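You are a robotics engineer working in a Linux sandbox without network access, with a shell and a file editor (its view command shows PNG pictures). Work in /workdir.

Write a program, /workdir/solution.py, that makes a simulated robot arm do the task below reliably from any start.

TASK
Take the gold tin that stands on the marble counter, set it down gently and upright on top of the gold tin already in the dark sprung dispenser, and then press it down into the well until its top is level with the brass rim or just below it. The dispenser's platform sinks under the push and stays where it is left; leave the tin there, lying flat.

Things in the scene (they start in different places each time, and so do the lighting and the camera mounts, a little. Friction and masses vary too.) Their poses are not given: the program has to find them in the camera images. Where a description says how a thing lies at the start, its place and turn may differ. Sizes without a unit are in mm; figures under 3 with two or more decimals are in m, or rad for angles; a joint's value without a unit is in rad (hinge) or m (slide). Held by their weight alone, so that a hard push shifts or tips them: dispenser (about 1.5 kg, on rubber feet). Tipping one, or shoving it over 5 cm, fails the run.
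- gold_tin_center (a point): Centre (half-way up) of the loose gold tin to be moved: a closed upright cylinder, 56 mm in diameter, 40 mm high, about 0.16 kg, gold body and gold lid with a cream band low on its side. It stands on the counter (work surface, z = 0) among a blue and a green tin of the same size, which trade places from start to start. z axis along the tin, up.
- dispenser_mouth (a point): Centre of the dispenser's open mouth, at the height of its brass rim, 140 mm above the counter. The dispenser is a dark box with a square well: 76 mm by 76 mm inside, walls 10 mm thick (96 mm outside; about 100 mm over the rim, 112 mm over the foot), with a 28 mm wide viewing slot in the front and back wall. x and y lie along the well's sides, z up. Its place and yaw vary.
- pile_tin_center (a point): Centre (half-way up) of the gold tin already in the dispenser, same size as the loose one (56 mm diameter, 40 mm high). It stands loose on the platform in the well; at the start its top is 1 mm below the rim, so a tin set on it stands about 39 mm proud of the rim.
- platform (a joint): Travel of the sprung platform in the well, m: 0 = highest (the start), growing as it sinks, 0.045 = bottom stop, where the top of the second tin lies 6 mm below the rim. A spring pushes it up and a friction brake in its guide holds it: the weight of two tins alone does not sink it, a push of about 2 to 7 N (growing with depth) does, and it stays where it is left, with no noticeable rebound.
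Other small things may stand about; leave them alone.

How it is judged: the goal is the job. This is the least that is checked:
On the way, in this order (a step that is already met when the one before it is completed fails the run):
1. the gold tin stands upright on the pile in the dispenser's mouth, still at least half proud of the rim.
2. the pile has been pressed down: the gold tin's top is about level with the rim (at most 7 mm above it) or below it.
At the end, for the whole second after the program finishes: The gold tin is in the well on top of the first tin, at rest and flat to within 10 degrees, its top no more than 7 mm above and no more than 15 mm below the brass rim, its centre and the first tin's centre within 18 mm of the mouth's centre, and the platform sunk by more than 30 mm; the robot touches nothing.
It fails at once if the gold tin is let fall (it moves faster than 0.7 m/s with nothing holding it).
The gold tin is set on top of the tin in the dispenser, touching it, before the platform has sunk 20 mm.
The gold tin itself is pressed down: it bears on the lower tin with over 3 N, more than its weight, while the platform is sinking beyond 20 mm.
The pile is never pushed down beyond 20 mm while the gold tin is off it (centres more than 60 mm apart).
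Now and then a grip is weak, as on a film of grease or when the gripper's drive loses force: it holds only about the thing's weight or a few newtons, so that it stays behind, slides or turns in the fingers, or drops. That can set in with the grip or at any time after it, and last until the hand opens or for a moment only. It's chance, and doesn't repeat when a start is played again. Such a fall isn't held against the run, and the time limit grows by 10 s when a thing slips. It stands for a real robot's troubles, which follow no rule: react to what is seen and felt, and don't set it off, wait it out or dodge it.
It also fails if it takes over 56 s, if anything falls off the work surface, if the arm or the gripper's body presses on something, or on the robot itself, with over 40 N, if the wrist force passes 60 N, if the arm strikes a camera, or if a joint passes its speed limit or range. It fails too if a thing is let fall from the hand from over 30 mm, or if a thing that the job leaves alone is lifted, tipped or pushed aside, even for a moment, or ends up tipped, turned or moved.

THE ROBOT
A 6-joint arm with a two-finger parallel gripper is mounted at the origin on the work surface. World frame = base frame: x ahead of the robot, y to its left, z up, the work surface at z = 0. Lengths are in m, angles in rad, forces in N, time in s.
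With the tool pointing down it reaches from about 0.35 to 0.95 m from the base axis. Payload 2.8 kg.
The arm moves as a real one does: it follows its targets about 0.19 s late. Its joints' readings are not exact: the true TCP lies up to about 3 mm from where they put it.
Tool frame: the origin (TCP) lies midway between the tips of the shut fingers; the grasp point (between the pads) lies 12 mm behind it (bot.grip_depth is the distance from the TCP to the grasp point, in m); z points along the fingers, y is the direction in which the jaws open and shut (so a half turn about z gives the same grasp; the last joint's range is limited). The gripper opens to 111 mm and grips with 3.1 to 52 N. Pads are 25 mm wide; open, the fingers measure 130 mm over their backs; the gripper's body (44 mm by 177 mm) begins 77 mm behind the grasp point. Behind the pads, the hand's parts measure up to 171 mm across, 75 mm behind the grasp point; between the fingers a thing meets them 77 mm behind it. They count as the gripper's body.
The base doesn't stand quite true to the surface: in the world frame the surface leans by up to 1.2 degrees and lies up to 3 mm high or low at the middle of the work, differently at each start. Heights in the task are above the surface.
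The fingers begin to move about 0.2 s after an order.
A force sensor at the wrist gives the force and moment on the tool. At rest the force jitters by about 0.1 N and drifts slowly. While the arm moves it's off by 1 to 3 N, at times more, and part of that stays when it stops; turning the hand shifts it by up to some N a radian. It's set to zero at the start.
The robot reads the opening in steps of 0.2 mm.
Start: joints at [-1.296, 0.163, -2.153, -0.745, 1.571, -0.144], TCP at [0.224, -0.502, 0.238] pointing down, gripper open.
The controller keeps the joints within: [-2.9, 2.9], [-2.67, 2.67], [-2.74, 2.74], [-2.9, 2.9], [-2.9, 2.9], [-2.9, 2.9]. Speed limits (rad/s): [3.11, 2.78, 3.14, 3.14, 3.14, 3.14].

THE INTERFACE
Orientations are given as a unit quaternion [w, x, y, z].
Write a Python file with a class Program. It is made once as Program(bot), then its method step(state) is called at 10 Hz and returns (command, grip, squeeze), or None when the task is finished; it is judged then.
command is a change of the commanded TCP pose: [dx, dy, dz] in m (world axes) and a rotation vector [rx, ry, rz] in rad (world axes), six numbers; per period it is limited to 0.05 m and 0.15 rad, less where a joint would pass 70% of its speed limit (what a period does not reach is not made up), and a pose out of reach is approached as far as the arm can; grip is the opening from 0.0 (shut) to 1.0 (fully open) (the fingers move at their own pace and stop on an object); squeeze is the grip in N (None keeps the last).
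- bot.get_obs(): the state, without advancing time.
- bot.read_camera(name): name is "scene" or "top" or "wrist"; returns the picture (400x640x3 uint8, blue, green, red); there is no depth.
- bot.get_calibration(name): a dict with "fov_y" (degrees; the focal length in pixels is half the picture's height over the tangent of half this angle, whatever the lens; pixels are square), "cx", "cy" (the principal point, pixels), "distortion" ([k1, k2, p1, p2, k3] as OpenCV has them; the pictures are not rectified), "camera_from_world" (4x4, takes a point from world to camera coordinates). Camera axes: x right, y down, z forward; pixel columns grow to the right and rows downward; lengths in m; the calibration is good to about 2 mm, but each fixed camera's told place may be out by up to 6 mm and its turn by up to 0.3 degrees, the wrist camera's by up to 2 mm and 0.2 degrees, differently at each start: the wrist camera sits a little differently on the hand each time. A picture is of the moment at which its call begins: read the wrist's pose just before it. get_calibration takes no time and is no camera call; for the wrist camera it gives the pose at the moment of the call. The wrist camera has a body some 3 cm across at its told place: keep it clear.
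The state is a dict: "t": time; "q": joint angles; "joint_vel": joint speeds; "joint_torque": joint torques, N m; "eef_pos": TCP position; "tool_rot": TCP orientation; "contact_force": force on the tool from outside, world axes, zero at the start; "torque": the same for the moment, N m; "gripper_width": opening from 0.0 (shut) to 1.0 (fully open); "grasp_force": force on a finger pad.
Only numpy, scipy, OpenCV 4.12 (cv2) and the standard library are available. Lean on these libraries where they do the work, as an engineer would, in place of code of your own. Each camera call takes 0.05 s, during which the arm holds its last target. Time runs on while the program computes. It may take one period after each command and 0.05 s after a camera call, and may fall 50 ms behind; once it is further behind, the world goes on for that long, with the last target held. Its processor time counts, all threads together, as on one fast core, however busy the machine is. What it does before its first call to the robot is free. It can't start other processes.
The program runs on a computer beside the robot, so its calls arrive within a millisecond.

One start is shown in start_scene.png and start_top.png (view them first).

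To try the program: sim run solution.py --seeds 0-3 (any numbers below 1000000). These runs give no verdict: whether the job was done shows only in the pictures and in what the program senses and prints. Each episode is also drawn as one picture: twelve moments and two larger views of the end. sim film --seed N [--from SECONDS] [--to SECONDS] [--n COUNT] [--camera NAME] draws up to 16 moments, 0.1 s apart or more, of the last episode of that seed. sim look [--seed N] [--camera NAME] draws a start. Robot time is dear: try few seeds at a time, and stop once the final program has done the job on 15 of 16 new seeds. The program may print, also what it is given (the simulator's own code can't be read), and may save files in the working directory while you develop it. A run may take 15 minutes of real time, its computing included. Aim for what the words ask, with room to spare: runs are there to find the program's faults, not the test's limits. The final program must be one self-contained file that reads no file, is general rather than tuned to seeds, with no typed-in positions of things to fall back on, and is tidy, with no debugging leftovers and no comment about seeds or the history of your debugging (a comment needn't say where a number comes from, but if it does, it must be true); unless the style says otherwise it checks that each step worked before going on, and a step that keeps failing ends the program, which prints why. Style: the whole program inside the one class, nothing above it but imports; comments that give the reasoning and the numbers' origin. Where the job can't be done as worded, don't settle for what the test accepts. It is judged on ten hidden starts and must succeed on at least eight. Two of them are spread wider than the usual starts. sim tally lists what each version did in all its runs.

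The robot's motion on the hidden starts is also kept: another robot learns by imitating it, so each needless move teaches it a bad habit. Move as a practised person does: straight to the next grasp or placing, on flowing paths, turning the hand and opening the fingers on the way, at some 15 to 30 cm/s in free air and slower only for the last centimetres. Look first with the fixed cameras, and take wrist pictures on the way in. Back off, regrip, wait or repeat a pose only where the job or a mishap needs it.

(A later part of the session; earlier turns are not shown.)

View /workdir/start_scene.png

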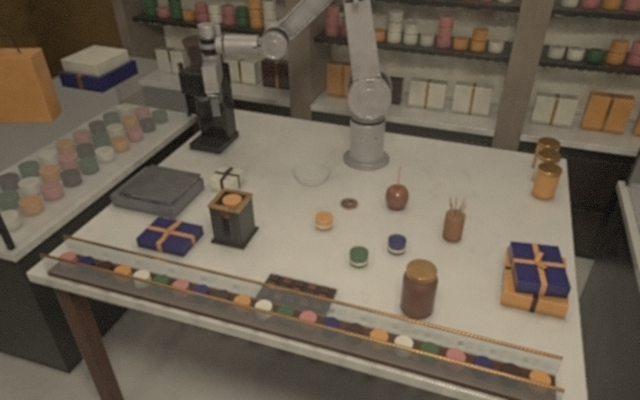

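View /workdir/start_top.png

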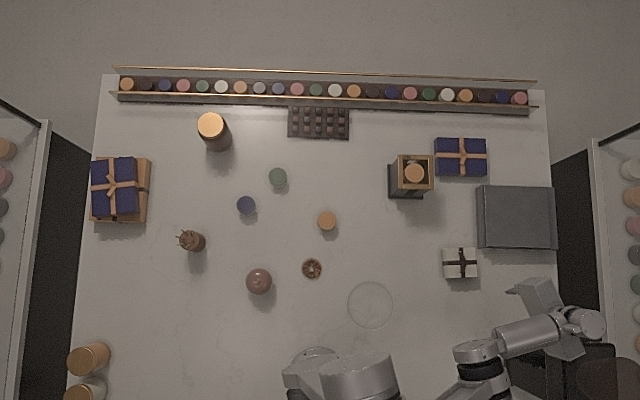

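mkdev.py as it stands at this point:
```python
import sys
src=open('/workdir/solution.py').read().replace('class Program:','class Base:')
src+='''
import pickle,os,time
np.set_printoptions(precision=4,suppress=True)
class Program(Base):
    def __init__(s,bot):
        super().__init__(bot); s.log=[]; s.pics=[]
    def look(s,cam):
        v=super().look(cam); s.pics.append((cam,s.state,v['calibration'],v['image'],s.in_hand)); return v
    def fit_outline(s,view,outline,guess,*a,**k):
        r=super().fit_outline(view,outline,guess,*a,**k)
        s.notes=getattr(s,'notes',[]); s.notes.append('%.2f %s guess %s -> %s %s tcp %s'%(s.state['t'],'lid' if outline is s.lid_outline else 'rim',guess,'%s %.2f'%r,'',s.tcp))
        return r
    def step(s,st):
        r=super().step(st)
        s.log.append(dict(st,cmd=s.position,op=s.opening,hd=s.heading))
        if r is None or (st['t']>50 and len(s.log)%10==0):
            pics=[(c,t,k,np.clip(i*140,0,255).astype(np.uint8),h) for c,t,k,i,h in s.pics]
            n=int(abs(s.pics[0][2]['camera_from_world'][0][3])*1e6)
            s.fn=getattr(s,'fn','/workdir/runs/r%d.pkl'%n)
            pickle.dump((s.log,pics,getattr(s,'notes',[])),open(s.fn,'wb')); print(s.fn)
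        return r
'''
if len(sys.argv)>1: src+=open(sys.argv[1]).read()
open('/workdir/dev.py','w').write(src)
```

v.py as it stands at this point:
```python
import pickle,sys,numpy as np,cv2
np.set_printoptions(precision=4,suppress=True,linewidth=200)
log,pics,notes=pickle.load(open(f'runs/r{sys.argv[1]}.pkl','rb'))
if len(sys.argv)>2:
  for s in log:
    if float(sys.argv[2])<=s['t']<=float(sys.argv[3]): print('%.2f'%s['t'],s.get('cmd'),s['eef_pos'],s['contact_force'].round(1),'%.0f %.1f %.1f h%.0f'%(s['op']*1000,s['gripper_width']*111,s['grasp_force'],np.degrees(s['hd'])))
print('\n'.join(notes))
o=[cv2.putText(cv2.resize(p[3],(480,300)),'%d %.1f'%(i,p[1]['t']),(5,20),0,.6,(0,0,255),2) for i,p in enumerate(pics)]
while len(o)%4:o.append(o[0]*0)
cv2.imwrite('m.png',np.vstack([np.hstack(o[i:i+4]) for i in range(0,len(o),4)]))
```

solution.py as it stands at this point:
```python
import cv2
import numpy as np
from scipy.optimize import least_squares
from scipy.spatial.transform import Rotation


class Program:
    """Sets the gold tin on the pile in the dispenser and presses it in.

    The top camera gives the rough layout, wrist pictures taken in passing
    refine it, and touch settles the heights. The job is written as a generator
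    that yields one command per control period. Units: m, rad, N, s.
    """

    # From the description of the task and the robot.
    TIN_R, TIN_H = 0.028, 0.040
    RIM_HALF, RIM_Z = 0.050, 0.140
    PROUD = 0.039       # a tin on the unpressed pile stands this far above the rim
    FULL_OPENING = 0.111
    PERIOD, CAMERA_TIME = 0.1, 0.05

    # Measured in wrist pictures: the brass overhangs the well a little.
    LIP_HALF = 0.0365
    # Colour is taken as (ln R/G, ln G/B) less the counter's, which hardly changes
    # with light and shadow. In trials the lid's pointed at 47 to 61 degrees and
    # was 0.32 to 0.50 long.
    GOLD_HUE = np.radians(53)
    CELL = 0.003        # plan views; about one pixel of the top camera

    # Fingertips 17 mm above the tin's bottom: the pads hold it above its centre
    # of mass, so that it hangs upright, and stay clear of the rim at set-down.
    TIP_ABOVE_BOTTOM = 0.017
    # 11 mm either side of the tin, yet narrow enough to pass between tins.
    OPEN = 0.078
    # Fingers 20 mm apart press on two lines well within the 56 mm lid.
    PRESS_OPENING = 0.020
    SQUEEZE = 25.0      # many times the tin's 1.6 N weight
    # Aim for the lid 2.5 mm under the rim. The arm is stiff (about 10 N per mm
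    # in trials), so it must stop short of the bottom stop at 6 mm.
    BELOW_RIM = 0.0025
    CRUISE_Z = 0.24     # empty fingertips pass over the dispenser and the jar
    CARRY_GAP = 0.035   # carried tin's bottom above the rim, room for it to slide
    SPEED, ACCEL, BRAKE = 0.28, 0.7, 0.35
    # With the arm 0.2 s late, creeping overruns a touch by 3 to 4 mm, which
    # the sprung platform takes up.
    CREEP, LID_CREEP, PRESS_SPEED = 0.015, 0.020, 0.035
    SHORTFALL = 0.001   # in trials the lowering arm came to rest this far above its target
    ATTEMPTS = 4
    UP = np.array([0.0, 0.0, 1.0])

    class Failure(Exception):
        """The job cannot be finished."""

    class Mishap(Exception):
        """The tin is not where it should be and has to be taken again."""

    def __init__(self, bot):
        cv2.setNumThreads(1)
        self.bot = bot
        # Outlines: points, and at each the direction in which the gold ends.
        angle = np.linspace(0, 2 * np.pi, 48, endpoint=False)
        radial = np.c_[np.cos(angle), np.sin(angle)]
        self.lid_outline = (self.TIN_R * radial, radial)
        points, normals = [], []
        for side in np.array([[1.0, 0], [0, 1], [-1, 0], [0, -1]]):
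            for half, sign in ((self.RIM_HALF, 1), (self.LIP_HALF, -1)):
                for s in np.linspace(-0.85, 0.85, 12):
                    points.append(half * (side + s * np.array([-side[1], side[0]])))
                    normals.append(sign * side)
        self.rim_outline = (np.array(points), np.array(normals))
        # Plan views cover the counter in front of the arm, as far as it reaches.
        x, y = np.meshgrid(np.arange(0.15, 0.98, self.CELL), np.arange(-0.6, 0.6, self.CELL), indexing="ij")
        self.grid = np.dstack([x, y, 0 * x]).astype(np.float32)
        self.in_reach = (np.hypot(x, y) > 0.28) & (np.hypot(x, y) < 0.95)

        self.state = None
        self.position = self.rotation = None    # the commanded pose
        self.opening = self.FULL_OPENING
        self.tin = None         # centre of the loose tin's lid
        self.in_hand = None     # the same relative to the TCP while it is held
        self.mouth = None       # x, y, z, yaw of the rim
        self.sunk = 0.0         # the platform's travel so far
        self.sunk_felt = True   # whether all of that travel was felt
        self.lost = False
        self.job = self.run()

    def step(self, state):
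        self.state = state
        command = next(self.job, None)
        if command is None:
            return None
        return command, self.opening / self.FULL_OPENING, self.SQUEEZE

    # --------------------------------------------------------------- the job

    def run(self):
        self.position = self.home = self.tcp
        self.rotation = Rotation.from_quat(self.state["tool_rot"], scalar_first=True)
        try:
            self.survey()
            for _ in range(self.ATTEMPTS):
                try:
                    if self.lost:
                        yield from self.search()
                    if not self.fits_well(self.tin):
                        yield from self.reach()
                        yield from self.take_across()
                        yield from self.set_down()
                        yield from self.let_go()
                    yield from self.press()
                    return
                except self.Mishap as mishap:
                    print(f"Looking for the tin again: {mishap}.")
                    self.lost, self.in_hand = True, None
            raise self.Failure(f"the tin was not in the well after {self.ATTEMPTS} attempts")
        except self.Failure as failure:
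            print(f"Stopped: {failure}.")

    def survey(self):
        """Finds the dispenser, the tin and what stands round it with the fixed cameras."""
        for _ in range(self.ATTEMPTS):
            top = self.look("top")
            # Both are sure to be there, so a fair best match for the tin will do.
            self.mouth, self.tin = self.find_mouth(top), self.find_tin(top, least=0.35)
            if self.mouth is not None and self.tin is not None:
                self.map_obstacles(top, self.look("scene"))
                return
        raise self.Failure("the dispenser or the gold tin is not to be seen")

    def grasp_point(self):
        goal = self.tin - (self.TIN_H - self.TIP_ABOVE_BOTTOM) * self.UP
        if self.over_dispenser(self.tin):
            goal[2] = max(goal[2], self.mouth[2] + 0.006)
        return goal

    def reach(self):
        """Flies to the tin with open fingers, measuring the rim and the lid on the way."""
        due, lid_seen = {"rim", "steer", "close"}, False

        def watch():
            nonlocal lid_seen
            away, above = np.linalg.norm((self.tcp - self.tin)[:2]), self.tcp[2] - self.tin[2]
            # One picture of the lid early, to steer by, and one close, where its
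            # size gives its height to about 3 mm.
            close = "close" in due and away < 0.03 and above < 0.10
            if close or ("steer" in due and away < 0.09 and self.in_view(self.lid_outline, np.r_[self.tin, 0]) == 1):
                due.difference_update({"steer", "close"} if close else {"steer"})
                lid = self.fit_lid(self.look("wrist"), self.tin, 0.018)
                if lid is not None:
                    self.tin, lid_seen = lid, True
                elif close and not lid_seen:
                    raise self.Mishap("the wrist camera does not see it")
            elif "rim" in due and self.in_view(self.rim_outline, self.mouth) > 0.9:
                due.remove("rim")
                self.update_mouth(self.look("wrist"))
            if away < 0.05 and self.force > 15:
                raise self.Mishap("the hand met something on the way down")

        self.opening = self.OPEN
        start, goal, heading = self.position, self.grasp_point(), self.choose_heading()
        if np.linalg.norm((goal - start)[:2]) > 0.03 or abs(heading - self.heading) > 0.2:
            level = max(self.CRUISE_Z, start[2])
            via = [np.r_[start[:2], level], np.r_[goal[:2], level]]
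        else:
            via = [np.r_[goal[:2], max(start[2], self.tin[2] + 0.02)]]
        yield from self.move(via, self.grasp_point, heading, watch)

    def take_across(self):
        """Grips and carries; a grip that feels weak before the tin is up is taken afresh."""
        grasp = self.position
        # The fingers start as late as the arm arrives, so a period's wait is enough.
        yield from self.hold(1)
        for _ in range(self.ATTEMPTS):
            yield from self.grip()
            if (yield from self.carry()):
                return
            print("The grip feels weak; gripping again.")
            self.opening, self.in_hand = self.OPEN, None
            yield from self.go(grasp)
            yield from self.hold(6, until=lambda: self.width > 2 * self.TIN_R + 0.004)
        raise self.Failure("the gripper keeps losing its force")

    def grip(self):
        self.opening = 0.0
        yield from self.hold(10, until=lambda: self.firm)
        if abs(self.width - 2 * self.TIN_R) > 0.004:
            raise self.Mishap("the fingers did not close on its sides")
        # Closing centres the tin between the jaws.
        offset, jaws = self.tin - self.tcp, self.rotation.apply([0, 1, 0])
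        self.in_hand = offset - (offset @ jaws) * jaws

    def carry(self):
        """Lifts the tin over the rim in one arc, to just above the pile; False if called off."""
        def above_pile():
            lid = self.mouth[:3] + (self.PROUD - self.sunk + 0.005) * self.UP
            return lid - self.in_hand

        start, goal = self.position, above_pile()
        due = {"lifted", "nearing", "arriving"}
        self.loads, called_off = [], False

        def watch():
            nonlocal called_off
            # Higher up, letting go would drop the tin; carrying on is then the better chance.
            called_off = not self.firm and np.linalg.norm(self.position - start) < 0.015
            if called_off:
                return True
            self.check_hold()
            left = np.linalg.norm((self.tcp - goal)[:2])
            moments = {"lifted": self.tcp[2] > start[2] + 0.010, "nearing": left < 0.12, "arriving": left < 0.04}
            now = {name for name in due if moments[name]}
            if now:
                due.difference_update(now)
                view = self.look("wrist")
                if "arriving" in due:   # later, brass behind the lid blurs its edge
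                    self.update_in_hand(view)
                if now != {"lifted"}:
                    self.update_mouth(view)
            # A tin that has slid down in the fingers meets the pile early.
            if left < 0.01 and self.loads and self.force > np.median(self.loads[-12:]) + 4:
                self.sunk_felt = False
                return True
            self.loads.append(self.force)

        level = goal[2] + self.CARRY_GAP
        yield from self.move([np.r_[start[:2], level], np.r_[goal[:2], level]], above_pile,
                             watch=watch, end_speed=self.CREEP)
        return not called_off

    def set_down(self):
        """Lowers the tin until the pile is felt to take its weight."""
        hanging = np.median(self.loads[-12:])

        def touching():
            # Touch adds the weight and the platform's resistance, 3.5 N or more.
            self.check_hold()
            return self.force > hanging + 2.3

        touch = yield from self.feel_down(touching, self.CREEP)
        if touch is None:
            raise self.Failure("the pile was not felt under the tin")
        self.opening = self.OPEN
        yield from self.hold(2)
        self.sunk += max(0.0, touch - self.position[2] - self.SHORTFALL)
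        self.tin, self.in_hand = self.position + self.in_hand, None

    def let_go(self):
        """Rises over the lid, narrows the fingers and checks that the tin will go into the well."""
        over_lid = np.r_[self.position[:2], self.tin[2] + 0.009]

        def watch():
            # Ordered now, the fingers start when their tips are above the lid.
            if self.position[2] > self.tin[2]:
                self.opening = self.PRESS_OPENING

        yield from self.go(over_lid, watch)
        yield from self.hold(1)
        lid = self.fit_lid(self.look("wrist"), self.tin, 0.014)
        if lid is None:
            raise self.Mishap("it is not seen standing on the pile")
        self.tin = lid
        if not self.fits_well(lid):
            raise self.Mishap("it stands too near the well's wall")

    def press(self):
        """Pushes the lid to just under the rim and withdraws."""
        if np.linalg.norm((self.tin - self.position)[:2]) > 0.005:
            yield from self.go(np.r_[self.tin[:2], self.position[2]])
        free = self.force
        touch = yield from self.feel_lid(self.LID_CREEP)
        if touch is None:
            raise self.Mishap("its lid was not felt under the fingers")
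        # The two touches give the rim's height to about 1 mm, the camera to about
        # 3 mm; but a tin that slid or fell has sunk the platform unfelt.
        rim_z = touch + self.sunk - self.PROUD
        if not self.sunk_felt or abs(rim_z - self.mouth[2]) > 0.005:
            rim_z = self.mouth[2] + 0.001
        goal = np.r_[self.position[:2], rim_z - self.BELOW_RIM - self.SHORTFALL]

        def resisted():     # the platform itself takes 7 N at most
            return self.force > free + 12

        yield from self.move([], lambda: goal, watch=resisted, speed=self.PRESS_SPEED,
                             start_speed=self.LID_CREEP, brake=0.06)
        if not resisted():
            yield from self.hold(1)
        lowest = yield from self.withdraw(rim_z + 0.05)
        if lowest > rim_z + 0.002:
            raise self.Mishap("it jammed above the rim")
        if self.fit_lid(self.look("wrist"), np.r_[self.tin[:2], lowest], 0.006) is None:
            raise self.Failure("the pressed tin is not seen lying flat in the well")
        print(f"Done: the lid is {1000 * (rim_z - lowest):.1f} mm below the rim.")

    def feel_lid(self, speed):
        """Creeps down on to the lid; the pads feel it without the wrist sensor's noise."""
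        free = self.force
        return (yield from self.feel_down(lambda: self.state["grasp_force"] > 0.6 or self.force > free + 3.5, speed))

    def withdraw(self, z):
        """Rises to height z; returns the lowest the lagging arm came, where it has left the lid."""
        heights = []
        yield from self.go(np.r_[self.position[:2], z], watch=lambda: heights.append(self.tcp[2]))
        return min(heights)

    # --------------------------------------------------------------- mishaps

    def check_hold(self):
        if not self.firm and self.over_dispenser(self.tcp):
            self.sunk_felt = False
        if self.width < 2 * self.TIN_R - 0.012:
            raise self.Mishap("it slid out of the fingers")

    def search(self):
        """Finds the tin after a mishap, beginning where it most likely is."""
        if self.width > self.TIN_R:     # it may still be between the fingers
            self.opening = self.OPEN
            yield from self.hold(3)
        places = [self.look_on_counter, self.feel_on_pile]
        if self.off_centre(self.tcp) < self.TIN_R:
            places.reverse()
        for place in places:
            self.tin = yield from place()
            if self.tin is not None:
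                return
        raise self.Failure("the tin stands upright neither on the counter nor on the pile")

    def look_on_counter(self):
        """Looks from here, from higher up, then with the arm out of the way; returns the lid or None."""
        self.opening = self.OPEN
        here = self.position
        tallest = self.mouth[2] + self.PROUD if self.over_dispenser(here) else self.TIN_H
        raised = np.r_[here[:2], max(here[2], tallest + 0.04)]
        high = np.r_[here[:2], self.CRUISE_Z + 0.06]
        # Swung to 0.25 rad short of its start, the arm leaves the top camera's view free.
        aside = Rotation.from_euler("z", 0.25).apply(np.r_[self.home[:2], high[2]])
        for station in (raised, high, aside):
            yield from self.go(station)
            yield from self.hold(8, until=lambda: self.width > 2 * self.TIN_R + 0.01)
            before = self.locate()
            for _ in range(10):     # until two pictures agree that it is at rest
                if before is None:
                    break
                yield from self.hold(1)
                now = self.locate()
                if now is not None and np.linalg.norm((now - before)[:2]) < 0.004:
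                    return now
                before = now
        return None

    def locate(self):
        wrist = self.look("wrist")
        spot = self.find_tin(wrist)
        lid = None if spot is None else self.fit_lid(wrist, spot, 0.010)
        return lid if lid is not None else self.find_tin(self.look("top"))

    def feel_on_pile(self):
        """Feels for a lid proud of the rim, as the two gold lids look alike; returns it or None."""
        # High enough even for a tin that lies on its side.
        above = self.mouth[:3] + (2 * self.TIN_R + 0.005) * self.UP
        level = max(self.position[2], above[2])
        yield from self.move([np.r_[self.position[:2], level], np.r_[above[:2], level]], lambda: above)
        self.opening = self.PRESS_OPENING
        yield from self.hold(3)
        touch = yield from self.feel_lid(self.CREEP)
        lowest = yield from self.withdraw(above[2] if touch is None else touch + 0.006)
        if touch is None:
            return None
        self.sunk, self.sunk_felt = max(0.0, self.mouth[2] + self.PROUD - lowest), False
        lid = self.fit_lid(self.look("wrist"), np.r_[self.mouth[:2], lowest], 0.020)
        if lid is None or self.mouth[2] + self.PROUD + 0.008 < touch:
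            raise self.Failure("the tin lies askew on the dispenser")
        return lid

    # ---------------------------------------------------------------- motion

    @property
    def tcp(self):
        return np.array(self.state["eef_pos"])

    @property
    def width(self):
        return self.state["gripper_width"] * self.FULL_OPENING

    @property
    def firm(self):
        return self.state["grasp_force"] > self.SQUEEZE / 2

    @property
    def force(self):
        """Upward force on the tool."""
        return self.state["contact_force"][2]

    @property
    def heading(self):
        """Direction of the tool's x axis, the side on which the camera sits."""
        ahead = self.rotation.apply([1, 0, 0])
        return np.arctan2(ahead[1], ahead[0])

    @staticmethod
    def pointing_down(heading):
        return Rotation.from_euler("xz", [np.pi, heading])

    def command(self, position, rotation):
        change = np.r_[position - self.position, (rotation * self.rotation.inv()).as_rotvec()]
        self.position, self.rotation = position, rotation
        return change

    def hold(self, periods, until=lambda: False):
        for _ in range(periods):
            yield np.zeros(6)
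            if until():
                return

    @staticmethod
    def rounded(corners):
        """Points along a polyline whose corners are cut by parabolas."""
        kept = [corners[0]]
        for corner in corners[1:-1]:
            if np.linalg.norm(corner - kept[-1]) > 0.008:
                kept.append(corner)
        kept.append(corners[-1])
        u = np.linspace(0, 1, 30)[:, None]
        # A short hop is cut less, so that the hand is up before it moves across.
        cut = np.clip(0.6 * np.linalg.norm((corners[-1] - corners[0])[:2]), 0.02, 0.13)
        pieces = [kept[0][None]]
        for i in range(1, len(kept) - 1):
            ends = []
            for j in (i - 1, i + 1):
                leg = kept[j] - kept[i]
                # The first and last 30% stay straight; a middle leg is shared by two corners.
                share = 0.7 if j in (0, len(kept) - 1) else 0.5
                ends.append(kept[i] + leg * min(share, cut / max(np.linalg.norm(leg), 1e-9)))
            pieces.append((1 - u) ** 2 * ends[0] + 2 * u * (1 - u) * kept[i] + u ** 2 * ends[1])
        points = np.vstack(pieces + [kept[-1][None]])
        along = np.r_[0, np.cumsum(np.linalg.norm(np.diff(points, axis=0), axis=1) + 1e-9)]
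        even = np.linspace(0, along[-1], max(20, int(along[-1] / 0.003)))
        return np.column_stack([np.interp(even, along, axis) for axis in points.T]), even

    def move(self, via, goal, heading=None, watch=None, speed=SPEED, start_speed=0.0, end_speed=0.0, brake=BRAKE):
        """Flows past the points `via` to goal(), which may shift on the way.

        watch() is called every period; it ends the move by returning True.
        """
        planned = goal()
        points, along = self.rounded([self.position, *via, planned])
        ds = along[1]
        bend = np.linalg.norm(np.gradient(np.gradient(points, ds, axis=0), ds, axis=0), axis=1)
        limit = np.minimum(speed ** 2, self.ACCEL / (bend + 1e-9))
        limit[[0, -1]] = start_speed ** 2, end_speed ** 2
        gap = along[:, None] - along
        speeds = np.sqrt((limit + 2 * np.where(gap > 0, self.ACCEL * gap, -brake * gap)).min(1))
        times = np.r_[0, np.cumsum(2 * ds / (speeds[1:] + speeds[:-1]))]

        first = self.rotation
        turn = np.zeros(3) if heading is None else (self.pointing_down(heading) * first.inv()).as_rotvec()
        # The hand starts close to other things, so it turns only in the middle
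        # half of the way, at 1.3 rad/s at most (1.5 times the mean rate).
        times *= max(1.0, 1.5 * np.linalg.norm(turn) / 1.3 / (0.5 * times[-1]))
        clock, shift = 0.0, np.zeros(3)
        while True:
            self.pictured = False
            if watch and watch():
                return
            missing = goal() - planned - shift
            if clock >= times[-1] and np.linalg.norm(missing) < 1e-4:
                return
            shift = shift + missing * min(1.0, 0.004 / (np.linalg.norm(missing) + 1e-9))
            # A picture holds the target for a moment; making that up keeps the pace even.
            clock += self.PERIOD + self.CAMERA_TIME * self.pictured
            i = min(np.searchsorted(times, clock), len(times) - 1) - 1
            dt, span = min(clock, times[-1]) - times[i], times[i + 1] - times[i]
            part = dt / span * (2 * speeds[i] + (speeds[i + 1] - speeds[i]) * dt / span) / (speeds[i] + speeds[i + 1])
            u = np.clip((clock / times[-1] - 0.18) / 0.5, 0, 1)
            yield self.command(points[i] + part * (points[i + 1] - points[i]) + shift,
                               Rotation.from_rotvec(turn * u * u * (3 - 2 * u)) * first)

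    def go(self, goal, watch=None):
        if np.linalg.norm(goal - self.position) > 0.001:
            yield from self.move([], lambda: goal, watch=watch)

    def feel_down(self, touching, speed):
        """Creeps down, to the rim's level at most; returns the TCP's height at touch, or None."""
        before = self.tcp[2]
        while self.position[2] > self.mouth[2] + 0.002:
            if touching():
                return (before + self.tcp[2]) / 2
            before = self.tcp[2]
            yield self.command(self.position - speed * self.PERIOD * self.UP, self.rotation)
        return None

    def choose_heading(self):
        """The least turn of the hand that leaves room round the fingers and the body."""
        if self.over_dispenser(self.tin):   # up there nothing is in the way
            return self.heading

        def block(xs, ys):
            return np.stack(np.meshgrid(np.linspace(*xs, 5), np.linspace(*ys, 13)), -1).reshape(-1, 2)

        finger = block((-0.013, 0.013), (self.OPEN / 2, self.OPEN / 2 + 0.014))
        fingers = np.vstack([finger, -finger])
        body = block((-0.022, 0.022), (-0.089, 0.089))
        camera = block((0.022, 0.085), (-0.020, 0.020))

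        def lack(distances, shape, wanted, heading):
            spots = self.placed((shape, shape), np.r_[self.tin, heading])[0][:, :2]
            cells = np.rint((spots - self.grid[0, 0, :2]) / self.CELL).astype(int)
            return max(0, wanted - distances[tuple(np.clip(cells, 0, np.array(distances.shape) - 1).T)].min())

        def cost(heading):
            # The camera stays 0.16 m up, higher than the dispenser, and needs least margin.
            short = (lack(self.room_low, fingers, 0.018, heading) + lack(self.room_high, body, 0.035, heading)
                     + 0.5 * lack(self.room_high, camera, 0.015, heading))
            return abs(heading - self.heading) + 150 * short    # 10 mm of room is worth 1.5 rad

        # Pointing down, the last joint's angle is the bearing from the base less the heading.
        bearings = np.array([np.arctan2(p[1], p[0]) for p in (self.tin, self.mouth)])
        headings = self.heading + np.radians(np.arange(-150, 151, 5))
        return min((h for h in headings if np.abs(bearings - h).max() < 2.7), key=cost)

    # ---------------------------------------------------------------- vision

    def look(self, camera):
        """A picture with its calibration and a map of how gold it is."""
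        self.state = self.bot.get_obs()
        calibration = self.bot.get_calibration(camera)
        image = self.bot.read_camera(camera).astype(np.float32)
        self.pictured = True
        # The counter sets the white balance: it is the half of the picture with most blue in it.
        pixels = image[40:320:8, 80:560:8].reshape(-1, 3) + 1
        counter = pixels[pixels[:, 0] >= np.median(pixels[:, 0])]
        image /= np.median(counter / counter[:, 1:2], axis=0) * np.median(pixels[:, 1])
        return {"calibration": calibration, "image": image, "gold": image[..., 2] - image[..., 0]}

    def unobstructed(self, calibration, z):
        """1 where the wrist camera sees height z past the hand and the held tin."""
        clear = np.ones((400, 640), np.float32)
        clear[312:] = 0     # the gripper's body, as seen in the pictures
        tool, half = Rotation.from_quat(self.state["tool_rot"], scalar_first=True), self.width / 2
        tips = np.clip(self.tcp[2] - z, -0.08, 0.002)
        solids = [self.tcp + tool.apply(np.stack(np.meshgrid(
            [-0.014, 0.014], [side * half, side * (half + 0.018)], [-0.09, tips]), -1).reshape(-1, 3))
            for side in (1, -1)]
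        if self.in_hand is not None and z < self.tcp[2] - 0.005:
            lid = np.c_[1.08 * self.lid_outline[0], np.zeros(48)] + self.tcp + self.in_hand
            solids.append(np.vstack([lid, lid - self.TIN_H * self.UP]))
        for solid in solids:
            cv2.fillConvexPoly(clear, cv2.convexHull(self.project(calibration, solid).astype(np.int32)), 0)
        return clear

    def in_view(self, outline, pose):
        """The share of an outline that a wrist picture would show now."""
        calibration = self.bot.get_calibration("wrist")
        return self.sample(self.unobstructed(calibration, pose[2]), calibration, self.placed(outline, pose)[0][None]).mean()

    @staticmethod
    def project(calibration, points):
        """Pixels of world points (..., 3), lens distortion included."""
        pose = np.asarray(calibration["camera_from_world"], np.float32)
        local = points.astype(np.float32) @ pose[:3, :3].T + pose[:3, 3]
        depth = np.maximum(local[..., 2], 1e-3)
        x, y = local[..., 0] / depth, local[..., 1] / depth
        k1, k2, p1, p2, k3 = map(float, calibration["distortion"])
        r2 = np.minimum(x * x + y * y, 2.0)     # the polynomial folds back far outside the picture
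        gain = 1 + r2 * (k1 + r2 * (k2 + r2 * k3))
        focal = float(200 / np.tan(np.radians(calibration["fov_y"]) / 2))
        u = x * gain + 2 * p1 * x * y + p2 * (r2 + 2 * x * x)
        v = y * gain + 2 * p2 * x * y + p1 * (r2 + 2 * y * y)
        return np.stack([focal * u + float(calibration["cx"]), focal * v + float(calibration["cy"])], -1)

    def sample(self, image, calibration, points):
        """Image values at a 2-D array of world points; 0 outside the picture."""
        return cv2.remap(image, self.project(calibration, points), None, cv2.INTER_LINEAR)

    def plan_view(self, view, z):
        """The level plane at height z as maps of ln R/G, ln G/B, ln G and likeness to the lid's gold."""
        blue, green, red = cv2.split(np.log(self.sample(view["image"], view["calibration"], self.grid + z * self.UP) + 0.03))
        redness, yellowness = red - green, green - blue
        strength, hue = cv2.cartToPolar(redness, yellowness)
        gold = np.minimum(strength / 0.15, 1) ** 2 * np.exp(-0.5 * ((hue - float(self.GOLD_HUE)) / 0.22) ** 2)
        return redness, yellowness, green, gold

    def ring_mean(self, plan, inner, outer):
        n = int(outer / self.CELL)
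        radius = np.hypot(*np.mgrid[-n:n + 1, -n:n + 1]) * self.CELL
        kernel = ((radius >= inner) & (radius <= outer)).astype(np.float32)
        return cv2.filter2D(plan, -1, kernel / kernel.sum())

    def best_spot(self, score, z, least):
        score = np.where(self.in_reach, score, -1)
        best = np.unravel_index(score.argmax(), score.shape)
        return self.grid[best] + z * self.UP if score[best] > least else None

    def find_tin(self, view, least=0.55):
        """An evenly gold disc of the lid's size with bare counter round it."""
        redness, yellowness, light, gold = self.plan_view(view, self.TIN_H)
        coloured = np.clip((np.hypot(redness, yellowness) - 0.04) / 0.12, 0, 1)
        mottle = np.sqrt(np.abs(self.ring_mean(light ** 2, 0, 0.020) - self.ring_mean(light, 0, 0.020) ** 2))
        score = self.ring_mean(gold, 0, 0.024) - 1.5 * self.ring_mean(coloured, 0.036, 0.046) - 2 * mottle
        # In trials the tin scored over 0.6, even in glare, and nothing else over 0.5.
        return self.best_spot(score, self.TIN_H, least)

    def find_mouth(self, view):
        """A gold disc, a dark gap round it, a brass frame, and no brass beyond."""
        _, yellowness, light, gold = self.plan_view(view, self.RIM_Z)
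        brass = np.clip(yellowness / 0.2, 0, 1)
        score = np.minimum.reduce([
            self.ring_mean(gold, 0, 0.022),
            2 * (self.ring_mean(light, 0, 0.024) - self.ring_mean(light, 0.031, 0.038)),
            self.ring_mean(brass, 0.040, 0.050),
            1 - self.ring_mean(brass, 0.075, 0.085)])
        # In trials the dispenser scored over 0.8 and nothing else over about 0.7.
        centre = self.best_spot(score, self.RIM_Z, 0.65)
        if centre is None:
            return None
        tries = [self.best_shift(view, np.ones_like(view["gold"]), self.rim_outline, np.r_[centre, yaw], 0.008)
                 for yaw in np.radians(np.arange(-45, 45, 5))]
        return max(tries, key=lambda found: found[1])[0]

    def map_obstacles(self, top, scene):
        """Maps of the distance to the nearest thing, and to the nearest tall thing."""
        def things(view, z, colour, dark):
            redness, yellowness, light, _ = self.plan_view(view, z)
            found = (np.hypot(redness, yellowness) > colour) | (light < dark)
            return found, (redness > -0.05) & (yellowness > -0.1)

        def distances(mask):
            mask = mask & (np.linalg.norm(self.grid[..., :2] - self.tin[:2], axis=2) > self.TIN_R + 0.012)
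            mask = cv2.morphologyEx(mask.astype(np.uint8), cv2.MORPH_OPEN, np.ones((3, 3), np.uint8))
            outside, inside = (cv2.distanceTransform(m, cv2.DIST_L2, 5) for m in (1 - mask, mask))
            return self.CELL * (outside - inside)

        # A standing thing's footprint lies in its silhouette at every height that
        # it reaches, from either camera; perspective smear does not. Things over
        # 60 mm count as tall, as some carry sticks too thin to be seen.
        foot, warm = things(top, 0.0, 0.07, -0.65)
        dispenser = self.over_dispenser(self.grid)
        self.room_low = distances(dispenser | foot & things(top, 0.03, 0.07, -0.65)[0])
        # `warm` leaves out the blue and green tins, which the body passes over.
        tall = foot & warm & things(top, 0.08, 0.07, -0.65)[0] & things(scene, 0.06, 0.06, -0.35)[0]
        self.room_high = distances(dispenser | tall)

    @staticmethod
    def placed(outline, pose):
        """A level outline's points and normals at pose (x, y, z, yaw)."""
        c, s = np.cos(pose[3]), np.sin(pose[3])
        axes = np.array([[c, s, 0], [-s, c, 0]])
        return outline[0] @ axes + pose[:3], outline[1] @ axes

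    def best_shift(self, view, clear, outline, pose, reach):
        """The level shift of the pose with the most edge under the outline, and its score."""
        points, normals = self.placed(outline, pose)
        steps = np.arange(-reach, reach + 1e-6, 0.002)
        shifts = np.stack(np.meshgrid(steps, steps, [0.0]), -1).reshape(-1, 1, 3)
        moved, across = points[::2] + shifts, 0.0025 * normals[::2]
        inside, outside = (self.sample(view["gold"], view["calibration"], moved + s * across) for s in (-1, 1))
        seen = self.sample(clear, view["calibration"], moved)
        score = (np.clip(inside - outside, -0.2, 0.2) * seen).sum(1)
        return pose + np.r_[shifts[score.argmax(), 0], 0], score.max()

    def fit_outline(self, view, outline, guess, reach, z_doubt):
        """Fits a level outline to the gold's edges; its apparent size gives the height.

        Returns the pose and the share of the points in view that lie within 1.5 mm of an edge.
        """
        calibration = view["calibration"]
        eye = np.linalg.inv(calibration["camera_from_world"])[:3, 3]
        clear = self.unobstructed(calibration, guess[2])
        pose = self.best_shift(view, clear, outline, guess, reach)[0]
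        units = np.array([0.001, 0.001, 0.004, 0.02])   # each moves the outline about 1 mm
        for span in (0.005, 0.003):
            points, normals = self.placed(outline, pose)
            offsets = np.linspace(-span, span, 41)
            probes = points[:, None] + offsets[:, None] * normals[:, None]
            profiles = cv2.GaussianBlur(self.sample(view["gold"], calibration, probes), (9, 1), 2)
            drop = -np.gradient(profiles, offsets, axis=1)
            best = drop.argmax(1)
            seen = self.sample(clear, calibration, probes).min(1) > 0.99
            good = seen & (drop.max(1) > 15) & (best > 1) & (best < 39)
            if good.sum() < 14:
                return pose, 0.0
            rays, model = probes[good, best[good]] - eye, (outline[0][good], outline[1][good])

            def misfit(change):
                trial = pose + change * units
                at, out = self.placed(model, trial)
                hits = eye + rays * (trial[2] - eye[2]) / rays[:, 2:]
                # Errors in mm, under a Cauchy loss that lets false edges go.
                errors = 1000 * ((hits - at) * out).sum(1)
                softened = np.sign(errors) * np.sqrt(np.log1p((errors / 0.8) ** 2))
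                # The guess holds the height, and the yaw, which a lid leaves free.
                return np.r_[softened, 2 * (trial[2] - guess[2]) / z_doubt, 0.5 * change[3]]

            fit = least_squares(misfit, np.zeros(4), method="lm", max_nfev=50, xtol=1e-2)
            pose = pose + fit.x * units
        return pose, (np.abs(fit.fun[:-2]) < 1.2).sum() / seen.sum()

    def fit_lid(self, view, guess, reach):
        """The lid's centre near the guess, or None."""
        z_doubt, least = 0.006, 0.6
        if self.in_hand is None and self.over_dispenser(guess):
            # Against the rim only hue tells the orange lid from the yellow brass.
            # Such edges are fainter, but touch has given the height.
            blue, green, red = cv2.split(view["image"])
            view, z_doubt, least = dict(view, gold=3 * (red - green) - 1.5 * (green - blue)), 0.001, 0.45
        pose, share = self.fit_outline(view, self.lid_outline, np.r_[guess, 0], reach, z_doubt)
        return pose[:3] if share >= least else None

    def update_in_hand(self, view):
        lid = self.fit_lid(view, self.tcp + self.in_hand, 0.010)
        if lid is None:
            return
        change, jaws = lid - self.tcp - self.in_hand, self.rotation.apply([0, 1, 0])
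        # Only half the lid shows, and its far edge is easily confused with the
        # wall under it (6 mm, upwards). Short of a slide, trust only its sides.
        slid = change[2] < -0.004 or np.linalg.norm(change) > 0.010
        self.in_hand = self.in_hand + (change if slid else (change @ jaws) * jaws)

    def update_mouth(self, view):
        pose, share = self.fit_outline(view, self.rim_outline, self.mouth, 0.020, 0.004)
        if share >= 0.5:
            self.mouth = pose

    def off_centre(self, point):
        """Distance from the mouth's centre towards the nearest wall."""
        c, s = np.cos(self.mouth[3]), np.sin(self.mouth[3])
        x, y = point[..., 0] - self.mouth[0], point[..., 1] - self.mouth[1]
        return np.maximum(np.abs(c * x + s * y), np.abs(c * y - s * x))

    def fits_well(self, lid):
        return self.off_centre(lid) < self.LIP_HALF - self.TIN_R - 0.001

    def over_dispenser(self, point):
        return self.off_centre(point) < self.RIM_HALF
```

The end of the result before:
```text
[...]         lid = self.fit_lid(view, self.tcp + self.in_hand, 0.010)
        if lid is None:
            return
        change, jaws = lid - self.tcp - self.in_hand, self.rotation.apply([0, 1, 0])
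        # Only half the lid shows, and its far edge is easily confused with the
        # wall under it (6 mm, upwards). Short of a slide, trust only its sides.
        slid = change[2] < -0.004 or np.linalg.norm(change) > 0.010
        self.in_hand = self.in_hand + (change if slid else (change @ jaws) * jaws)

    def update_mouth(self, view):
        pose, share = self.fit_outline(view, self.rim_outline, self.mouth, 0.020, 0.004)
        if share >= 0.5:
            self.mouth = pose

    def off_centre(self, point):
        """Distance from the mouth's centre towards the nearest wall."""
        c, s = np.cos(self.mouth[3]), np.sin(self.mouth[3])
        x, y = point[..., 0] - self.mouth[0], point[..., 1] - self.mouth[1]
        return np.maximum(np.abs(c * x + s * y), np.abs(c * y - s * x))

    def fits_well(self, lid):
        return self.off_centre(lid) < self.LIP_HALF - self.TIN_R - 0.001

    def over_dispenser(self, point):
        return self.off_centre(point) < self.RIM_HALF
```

```bash
cd /workdir; python3 - <<'E'
s=open('solution.py').read()
def rep(a,b):
    global s
    assert s.count(a)==1,(a,s.count(a))
    s=s.replace(a,b)
rep('''            moments = {"lifted": self.tcp[2] > start[2] + 0.010, "nearing": left < 0.12, "arriving": left < 0.04}
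''','''            # A third of the rim takes in two of its sides, enough to place it.
            rim_shows = "arriving" in due and left < 0.12 and self.in_view(self.rim_outline, self.mouth) > 0.33
            moments = {"lifted": self.tcp[2] > start[2] + 0.010, "nearing": left < 0.12,
                       "arriving": left < 0.04 and rim_shows}
''')
rep('''                if now != {"lifted"}:
''','''                if rim_shows:
''')
rep('''        touch = yield from self.feel_down(touching, self.CREEP)
        if touch is None:
            raise self.Failure("the pile was not felt under the tin")
''','''        while True:
            touch = yield from self.feel_down(touching, self.CREEP)
            if touch is None:
                raise self.Failure("the pile was not felt under the tin")
            # A jolt can look like touch, so it has to last a period before the fingers open.
            yield from self.hold(1)
            if touching():
                break
''')
rep('''        self.opening = self.OPEN
        yield from self.hold(2)
        self.sunk +=''','''        self.opening = self.OPEN
        yield from self.hold(1)
        self.sunk +=''')
rep('''        over_lid = np.r_[self.position[:2], self.tin[2] + 0.009]
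''','''        # In a weak grip the tin may have slid up instead of sinking the platform.
        top = self.tin[2] if self.sunk_felt else max(self.tin[2], self.mouth[2] + self.PROUD)
        over_lid = np.r_[self.position[:2], top + 0.009]
''')
rep('if self.position[2] > self.tin[2]:','if self.position[2] > top:')
rep('heights = []','heights = [self.tcp[2]]')
rep('''    The top camera gives''','''    The fixed cameras give''')
rep('''        self.state = None
        self.position = self.rotation = None    # the commanded pose
''','''        self.state = self.home = None
        self.position = self.rotation = None    # the commanded pose
        self.pictured = False   # a camera was read in this period
        self.loads = []         # wrist force while the tin hangs
        self.room_low = self.room_high = None
''')
rep('''    SPEED, ACCEL, BRAKE = 0.28, 0.7, 0.35
''','''    # A practised person's pace; braking is softer so that the late arm does not overshoot.
    SPEED, ACCEL, BRAKE = 0.28, 0.7, 0.35
''')
open('solution.py','w').write(s)
E
cat > inj2.py <<'E'

Dev=Program
class Program(Dev):
    "test only: camera trailing, and a pretended loss of force at the first lift"
    def choose_heading(s): return np.radians(75)
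    @property
    def firm(s):
        if s.in_hand is not None and not hasattr(s,'did') and s.position[2]-(s.tin[2]-.023)>.010:
            s.did=True; return False
        return s.state["grasp_force"] > s.SQUEEZE / 2
E
python3 mkdev.py inj2.py; sim run dev.py --seeds 10; python3 v.py 11448 5 13 | cut -c1-140
```

```text
seed 10: ran (16.06 s, 0.26 s of it while the program computed)
  peaks (forces smoothed over 0.04 s; joint_speed as a share of its limit): {'wrist_N': 5.71, 'joint_speed': 0.44}
  printed:
    The grip feels weak; gripping again.
    Done: the lid is 2.9 mm below the rim.
    /workdir/runs/r11448.pkl
seed 10 drawn, picture: /workdir/pics/film_39_10.png
1 run
5.11 [0.4451 0.1094 0.0674] [0.4458 0.1081 0.1096] [-0.1 -1.3 -2. ] 78 78.0 0.0 h75
5.21 [0.4451 0.1094 0.0567] [0.4475 0.1089 0.0978] [-0.9  0.4  0.2] 78 78.0 0.0 h75
5.31 [0.4451 0.1094 0.0473] [0.4474 0.1094 0.0834] [ 0.9 -1.2  0.3] 78 78.0 0.0 h75
5.41 [0.4451 0.1094 0.0393] [0.4468 0.1095 0.07  ] [ 1.   0.4 -1.7] 78 78.0 0.0 h75
5.51 [0.4451 0.1094 0.0327] [0.4465 0.1095 0.0591] [ 0.9  0.6 -0.1] 78 78.0 0.0 h75
5.61 [0.4451 0.1094 0.0274] [0.4458 0.1095 0.0498] [0.  0.5 0.9] 78 78.0 0.0 h75
5.71 [0.4451 0.1094 0.0236] [0.4447 0.1095 0.0417] [ 1.  -0.2  0.2] 78 78.0 0.0 h75
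5.81 [0.4451 0.1094 0.0211] [0.4434 0.1094 0.0348] [ 0.2 -0.4 -0.6] 78 78.0 0.0 h75
5.91 [0.4451 0.1094 0.02  ] [0.4426 0.1093 0.0286] [-0.   1.  -0.3] 78 78.0 0.0 h75
6.01 [0.4451 0.1094 0.0199] [0.4434 0.1096 0.0244] [-0.3  0.5  0.1] 78 78.0 0.0 h75
6.11 [0.4451 0.1094 0.0199] [0.444  0.1096 0.022 ] [-0.2 -0.6 -0.4] 78 78.0 0.0 h75
6.21 [0.4451 0.1094 0.0199] [0.4444 0.1096 0.0211] [-0.1 -0.3 -0.3] 0 78.0 0.0 h75
6.31 [0.4451 0.1094 0.0199] [0.4449 0.1097 0.0212] [-0.1 -0.3 -0.3] 0 78.0 0.0 h75
6.41 [0.4451 0.1094 0.0199] [0.4452 0.1099 0.0212] [-0.1  0.1  0.2] 0 78.0 0.0 h75
6.51 [0.4451 0.1094 0.0199] [0.4451 0.1099 0.021 ] [ 0. -0.  0.] 0 70.3 0.0 h75
6.61 [0.4451 0.1094 0.0199] [0.4451 0.1099 0.0208] [-0.2 -0.   0.3] 0 58.6 0.0 h75
6.71 [0.4451 0.1094 0.0234] [0.4451 0.1099 0.0208] [-0.8 -0.3  4.7] 0 55.7 25.0 h75
6.81 [0.4451 0.1094 0.0339] [0.4451 0.1099 0.0208] [-0.9 -0.1  4.5] 0 55.7 25.0 h75
6.91 [0.4451 0.1094 0.0304] [0.4452 0.1098 0.0211] [ 0.3 -0.1 -0.8] 78 55.7 25.0 h75
7.01 [0.4451 0.1094 0.0237] [0.4451 0.1099 0.0246] [-0.5  0.1 -2.8] 78 55.7 25.0 h75
7.11 [0.4451 0.1094 0.0203] [0.4489 0.1101 0.0324] [ 0.5 -0.2 -1. ] 78 55.7 25.0 h75
7.21 [0.4451 0.1094 0.0199] [0.4485 0.1099 0.0315] [ 0.3 -0.8 -0.6] 78 63.2 0.0 h75
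7.31 [0.4451 0.1094 0.0199] [0.4472 0.1093 0.0268] [ 0.8 -0.7  0.5] 78 74.5 0.0 h75
7.41 [0.4451 0.1094 0.0199] [0.4449 0.109  0.0214] [-0.4  0.2  0.2] 0 77.6 0.0 h75
7.51 [0.4451 0.1094 0.0199] [0.4443 0.1089 0.0198] [ 0.1 -0.1  0.3] 0 78.0 0.0 h75
7.61 [0.4451 0.1094 0.0199] [0.4448 0.1089 0.0202] [-0.2 -0.1  0.1] 0 78.0 0.0 h75
7.71 [0.4451 0.1094 0.0199] [0.4449 0.109  0.0203] [-0.2 -0.3  0.2] 0 70.3 0.0 h75
7.81 [0.4451 0.1094 0.0199] [0.4451 0.1089 0.0205] [ 0.5 -0.1  0. ] 0 58.6 0.1 h75
7.91 [0.4451 0.1094 0.0234] [0.4451 0.109  0.0205] [-0.  -0.2  0.1] 0 55.7 25.0 h75
8.01 [0.4451 0.1094 0.0339] [0.4451 0.109  0.0205] [-0.2 -0.2 -0.1] 0 55.7 25.0 h75
8.11 [0.4451 0.1094 0.0514] [0.4454 0.109  0.0211] [-0.2  0.4 -1.1] 0 55.7 25.0 h75
8.21 [0.4451 0.1093 0.0759] [0.4446 0.1089 0.0252] [-1.4 -0.  -2.3] 0 55.7 25.0 h75
8.31 [0.4468 0.1045 0.1175] [0.4445 0.1089 0.0371] [-0.3 -0.4  0.2] 0 55.7 25.0 h75
8.46 [0.4501 0.0952 0.1432] [0.4468 0.109  0.0664] [ 1.2 -0.2 -1.4] 0 55.7 25.0 h75
8.56 [0.4552 0.0811 0.1637] [0.4424 0.1065 0.0861] [-1.8 -0.  -3.7] 0 55.7 25.0 h75
8.66 [0.4619 0.0621 0.1794] [0.4457 0.1008 0.1165] [-1.2 -0.4  0.7] 0 55.7 25.0 h75
8.76 [0.4705 0.0381 0.1902] [0.4516 0.0906 0.1451] [-0.8 -0.  -2.8] 0 55.7 25.0 h75
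8.86 [0.4798 0.0123 0.1956] [0.457  0.0757 0.1654] [-1.1  1.2 -2.5] 0 55.7 25.0 h75
8.96 [ 0.4892 -0.014   0.1971] [0.4638 0.056  0.1796] [-1.9  0.5 -2. ] 0 55.7 25.0 h75
9.06 [ 0.4986 -0.0404  0.1971] [0.4721 0.0328 0.1891] [ 0.1  0.  -2. ] 0 55.7 25.0 h75
9.16 [ 0.508  -0.0668  0.1971] [0.481  0.0076 0.195 ] [0.8 1.2 0. ] 0 55.7 25.0 h75
9.26 [ 0.5175 -0.0931  0.1967] [ 0.4908 -0.0184  0.1995] [-0.3 -2.1 -0.9] 0 55.7 25.0 h75
9.36 [ 0.5264 -0.1179  0.1956] [ 0.5    -0.0446  0.2001] [-0.6 -0.9 -1.1] 0 55.7 25.0 h75
9.46 [ 0.534  -0.1394  0.1935] [ 0.5092 -0.0708  0.1995] [-0.3 -1.9 -2.8] 0 55.7 25.0 h75
9.56 [ 0.5434 -0.1652  0.1887] [ 0.5183 -0.0963  0.1988] [-1.2  0.5 -1.8] 0 55.7 25.0 h75
9.71 [ 0.5479 -0.1777  0.1838] [ 0.5293 -0.1284  0.196 ] [-0.8 -0.3 -1.8] 0 55.7 25.0 h75
9.81 [ 0.5506 -0.1851  0.1769] [ 0.5369 -0.1472  0.1942] [-2.  -1.1 -0.3] 0 55.7 25.0 h75
9.91 [ 0.5509 -0.1862  0.1687] [ 0.5431 -0.1648  0.1889] [ 1.4 -1.1 -1.2] 0 55.7 25.0 h75
10.01 [ 0.5543 -0.1871  0.161 ] [ 0.5455 -0.1762  0.1801] [-1.9  0.1 -2.8] 0 55.7 25.0 h75
10.16 [ 0.5543 -0.1871  0.161 ] [ 0.5489 -0.184   0.1703] [-0.4 -0.4 -1.6] 0 55.7 25.0 h75
10.26 [ 0.5543 -0.1871  0.1595] [ 0.5516 -0.1858  0.1662] [-0.3 -1.  -0.5] 0 55.7 25.0 h75
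10.36 [ 0.5543 -0.1871  0.158 ] [ 0.5532 -0.1866  0.1625] [ 0.5 -0.2 -2.4] 0 55.7 25.0 h75
10.46 [ 0.5543 -0.1871  0.1565] [ 0.5539 -0.187   0.1609] [ 0.5 -0.6 -2.1] 0 55.7 25.0 h75
10.56 [ 0.5543 -0.1871  0.155 ] [ 0.5547 -0.1873  0.1604] [ 0.  -0.5 -1.4] 0 55.7 25.0 h75
10.66 [ 0.5543 -0.1871  0.1535] [ 0.5553 -0.1877  0.1596] [ 0.1 -0.4 -1.2] 0 55.7 25.0 h75
10.76 [ 0.5543 -0.1871  0.152 ] [ 0.5558 -0.1879  0.1583] [-0.4 -0.6 -0.8] 0 55.7 25.0 h75
10.86 [ 0.5543 -0.1871  0.1505] [ 0.5563 -0.1881  0.1569] [-0.2 -0.2 -1.7] 0 55.7 25.0 h75
10.96 [ 0.5543 -0.1871  0.149 ] [ 0.5568 -0.1884  0.1557] [ 0.2  0.1 -1.7] 0 55.7 25.0 h75
11.06 [ 0.5543 -0.1871  0.149 ] [ 0.5571 -0.1885  0.1546] [-0.7 -0.2  3.4] 0 55.7 25.0 h75
11.16 [ 0.5543 -0.1871  0.149 ] [ 0.5565 -0.1882  0.1528] [ 1.1 -0.7  3.6] 78 55.7 25.0 h75
11.26 [ 0.5543 -0.1871  0.1525] [ 0.5556 -0.1878  0.151 ] [ 1.  -0.7  2.9] 78 55.7 25.0 h75
11.36 [ 0.5543 -0.1871  0.1625] [ 0.5552 -0.1877  0.1503] [ 1.1 -0.5  3.7] 78 55.7 25.0 h75
11.46 [ 0.5543 -0.1871  0.172 ] [ 0.5548 -0.1881  0.1502] [ 0.3 -0.1  0.1] 78 63.2 0.0 h75
11.56 [ 0.5543 -0.1871  0.1779] [ 0.5518 -0.1867  0.1506] [-0.1  0.2 -0.9] 20 74.5 0.0 h75
11.66 [ 0.5543 -0.1871  0.1803] [ 0.5505 -0.186   0.1589] [-0.3  0.5 -1.3] 20 77.6 0.0 h75
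11.76 [ 0.5543 -0.1871  0.1804] [ 0.553  -0.1873  0.1716] [-0.5 -0.1  0.4] 20 78.0 0.0 h75
11.86 [ 0.5543 -0.1871  0.1804] [ 0.5541 -0.1879  0.179 ] [-0.4 -0.4  1.1] 20 70.3 0.0 h75
11.96 [ 0.5543 -0.1871  0.1784] [ 0.5541 -0.1879  0.1807] [ 0.2 -0.2 -0.1] 20 58.6 0.0 h75
12.11 [ 0.5543 -0.1871  0.1764] [ 0.554  -0.1878  0.1805] [ 0.2 -0.1 -0.1] 20 40.2 0.0 h75
12.21 [ 0.5543 -0.1871  0.1744] [ 0.554  -0.1878  0.1805] [-0.1 -0.2 -0.2] 20 28.1 0.0 h75
12.31 [ 0.5543 -0.1871  0.1724] [ 0.554  -0.1878  0.1805] [-0.1 -0.3  0.2] 20 21.0 0.0 h75
12.41 [ 0.5543 -0.1871  0.1704] [ 0.5551 -0.1883  0.18  ] [ 0.  -0.3  0.9] 20 20.1 0.0 h75
12.51 [ 0.5543 -0.1871  0.1684] [ 0.5561 -0.1888  0.1778] [-0.6 -0.9  0.3] 20 20.1 0.0 h75
12.61 [ 0.5543 -0.1871  0.1664] [ 0.5566 -0.189   0.1752] [-0.   0.1  0. ] 20 19.9 0.0 h75
12.71 [ 0.5543 -0.1871  0.1633] [ 0.5559 -0.1887  0.1721] [ 1.  -0.6  3.5] 20 19.9 1.7 h75
12.81 [ 0.5543 -0.1871  0.1598] [ 0.5556 -0.1887  0.1701] [ 1.9 -0.9  4. ] 20 19.9 1.9 h75
12.91 [ 0.5543 -0.1871  0.1563] [ 0.5554 -0.1884  0.1674] [ 2.3 -1.2  4.9] 20 19.9 2.0 h75
3.36 rim guess [ 0.555  -0.189   0.14   -0.3491] -> [ 0.551  -0.1858  0.1406 -0.3584] 0.75  tcp [ 0.3738 -0.0883  0.2417]
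4.11 lid guess [0.447 0.111 0.04  0.   ] -> [0.4449 0.1082 0.0418 0.    ] 1.00  tcp [0.415  0.0349 0.2333]
4.96 lid guess [0.4449 0.1082 0.0418 0.    ] -> [0.4451 0.1094 0.0429 0.    ] 1.00  tcp [0.4465 0.1071 0.1336]
8.31 lid guess [0.4446 0.1093 0.0596 0.    ] -> [0.4454 0.112  0.0593 0.    ] 1.00  tcp [0.4445 0.1089 0.0371]
9.56 lid guess [ 0.5185 -0.0959  0.2213  0.    ] -> [ 0.519  -0.0933  0.221  -0.    ] 0.92  tcp [ 0.5183 -0.0963  0.1988]
10.01 rim guess [ 0.551  -0.1858  0.1406 -0.3584] -> [ 0.5543 -0.1867  0.1394 -0.3533] 0.87  tcp [ 0.5455 -0.1762  0.1801]
11.96 lid guess [ 0.5543 -0.1867  0.1714  0.    ] -> [ 0.556  -0.1847  0.1718 -0.    ] 0.76  tcp [ 0.5541 -0.1879  0.1807]
14.71 lid guess [ 0.556  -0.1847  0.137   0.    ] -> [ 0.5518 -0.1831  0.1371  0.    ] 1.00  tcp [ 0.5522 -0.1869  0.1812]
```

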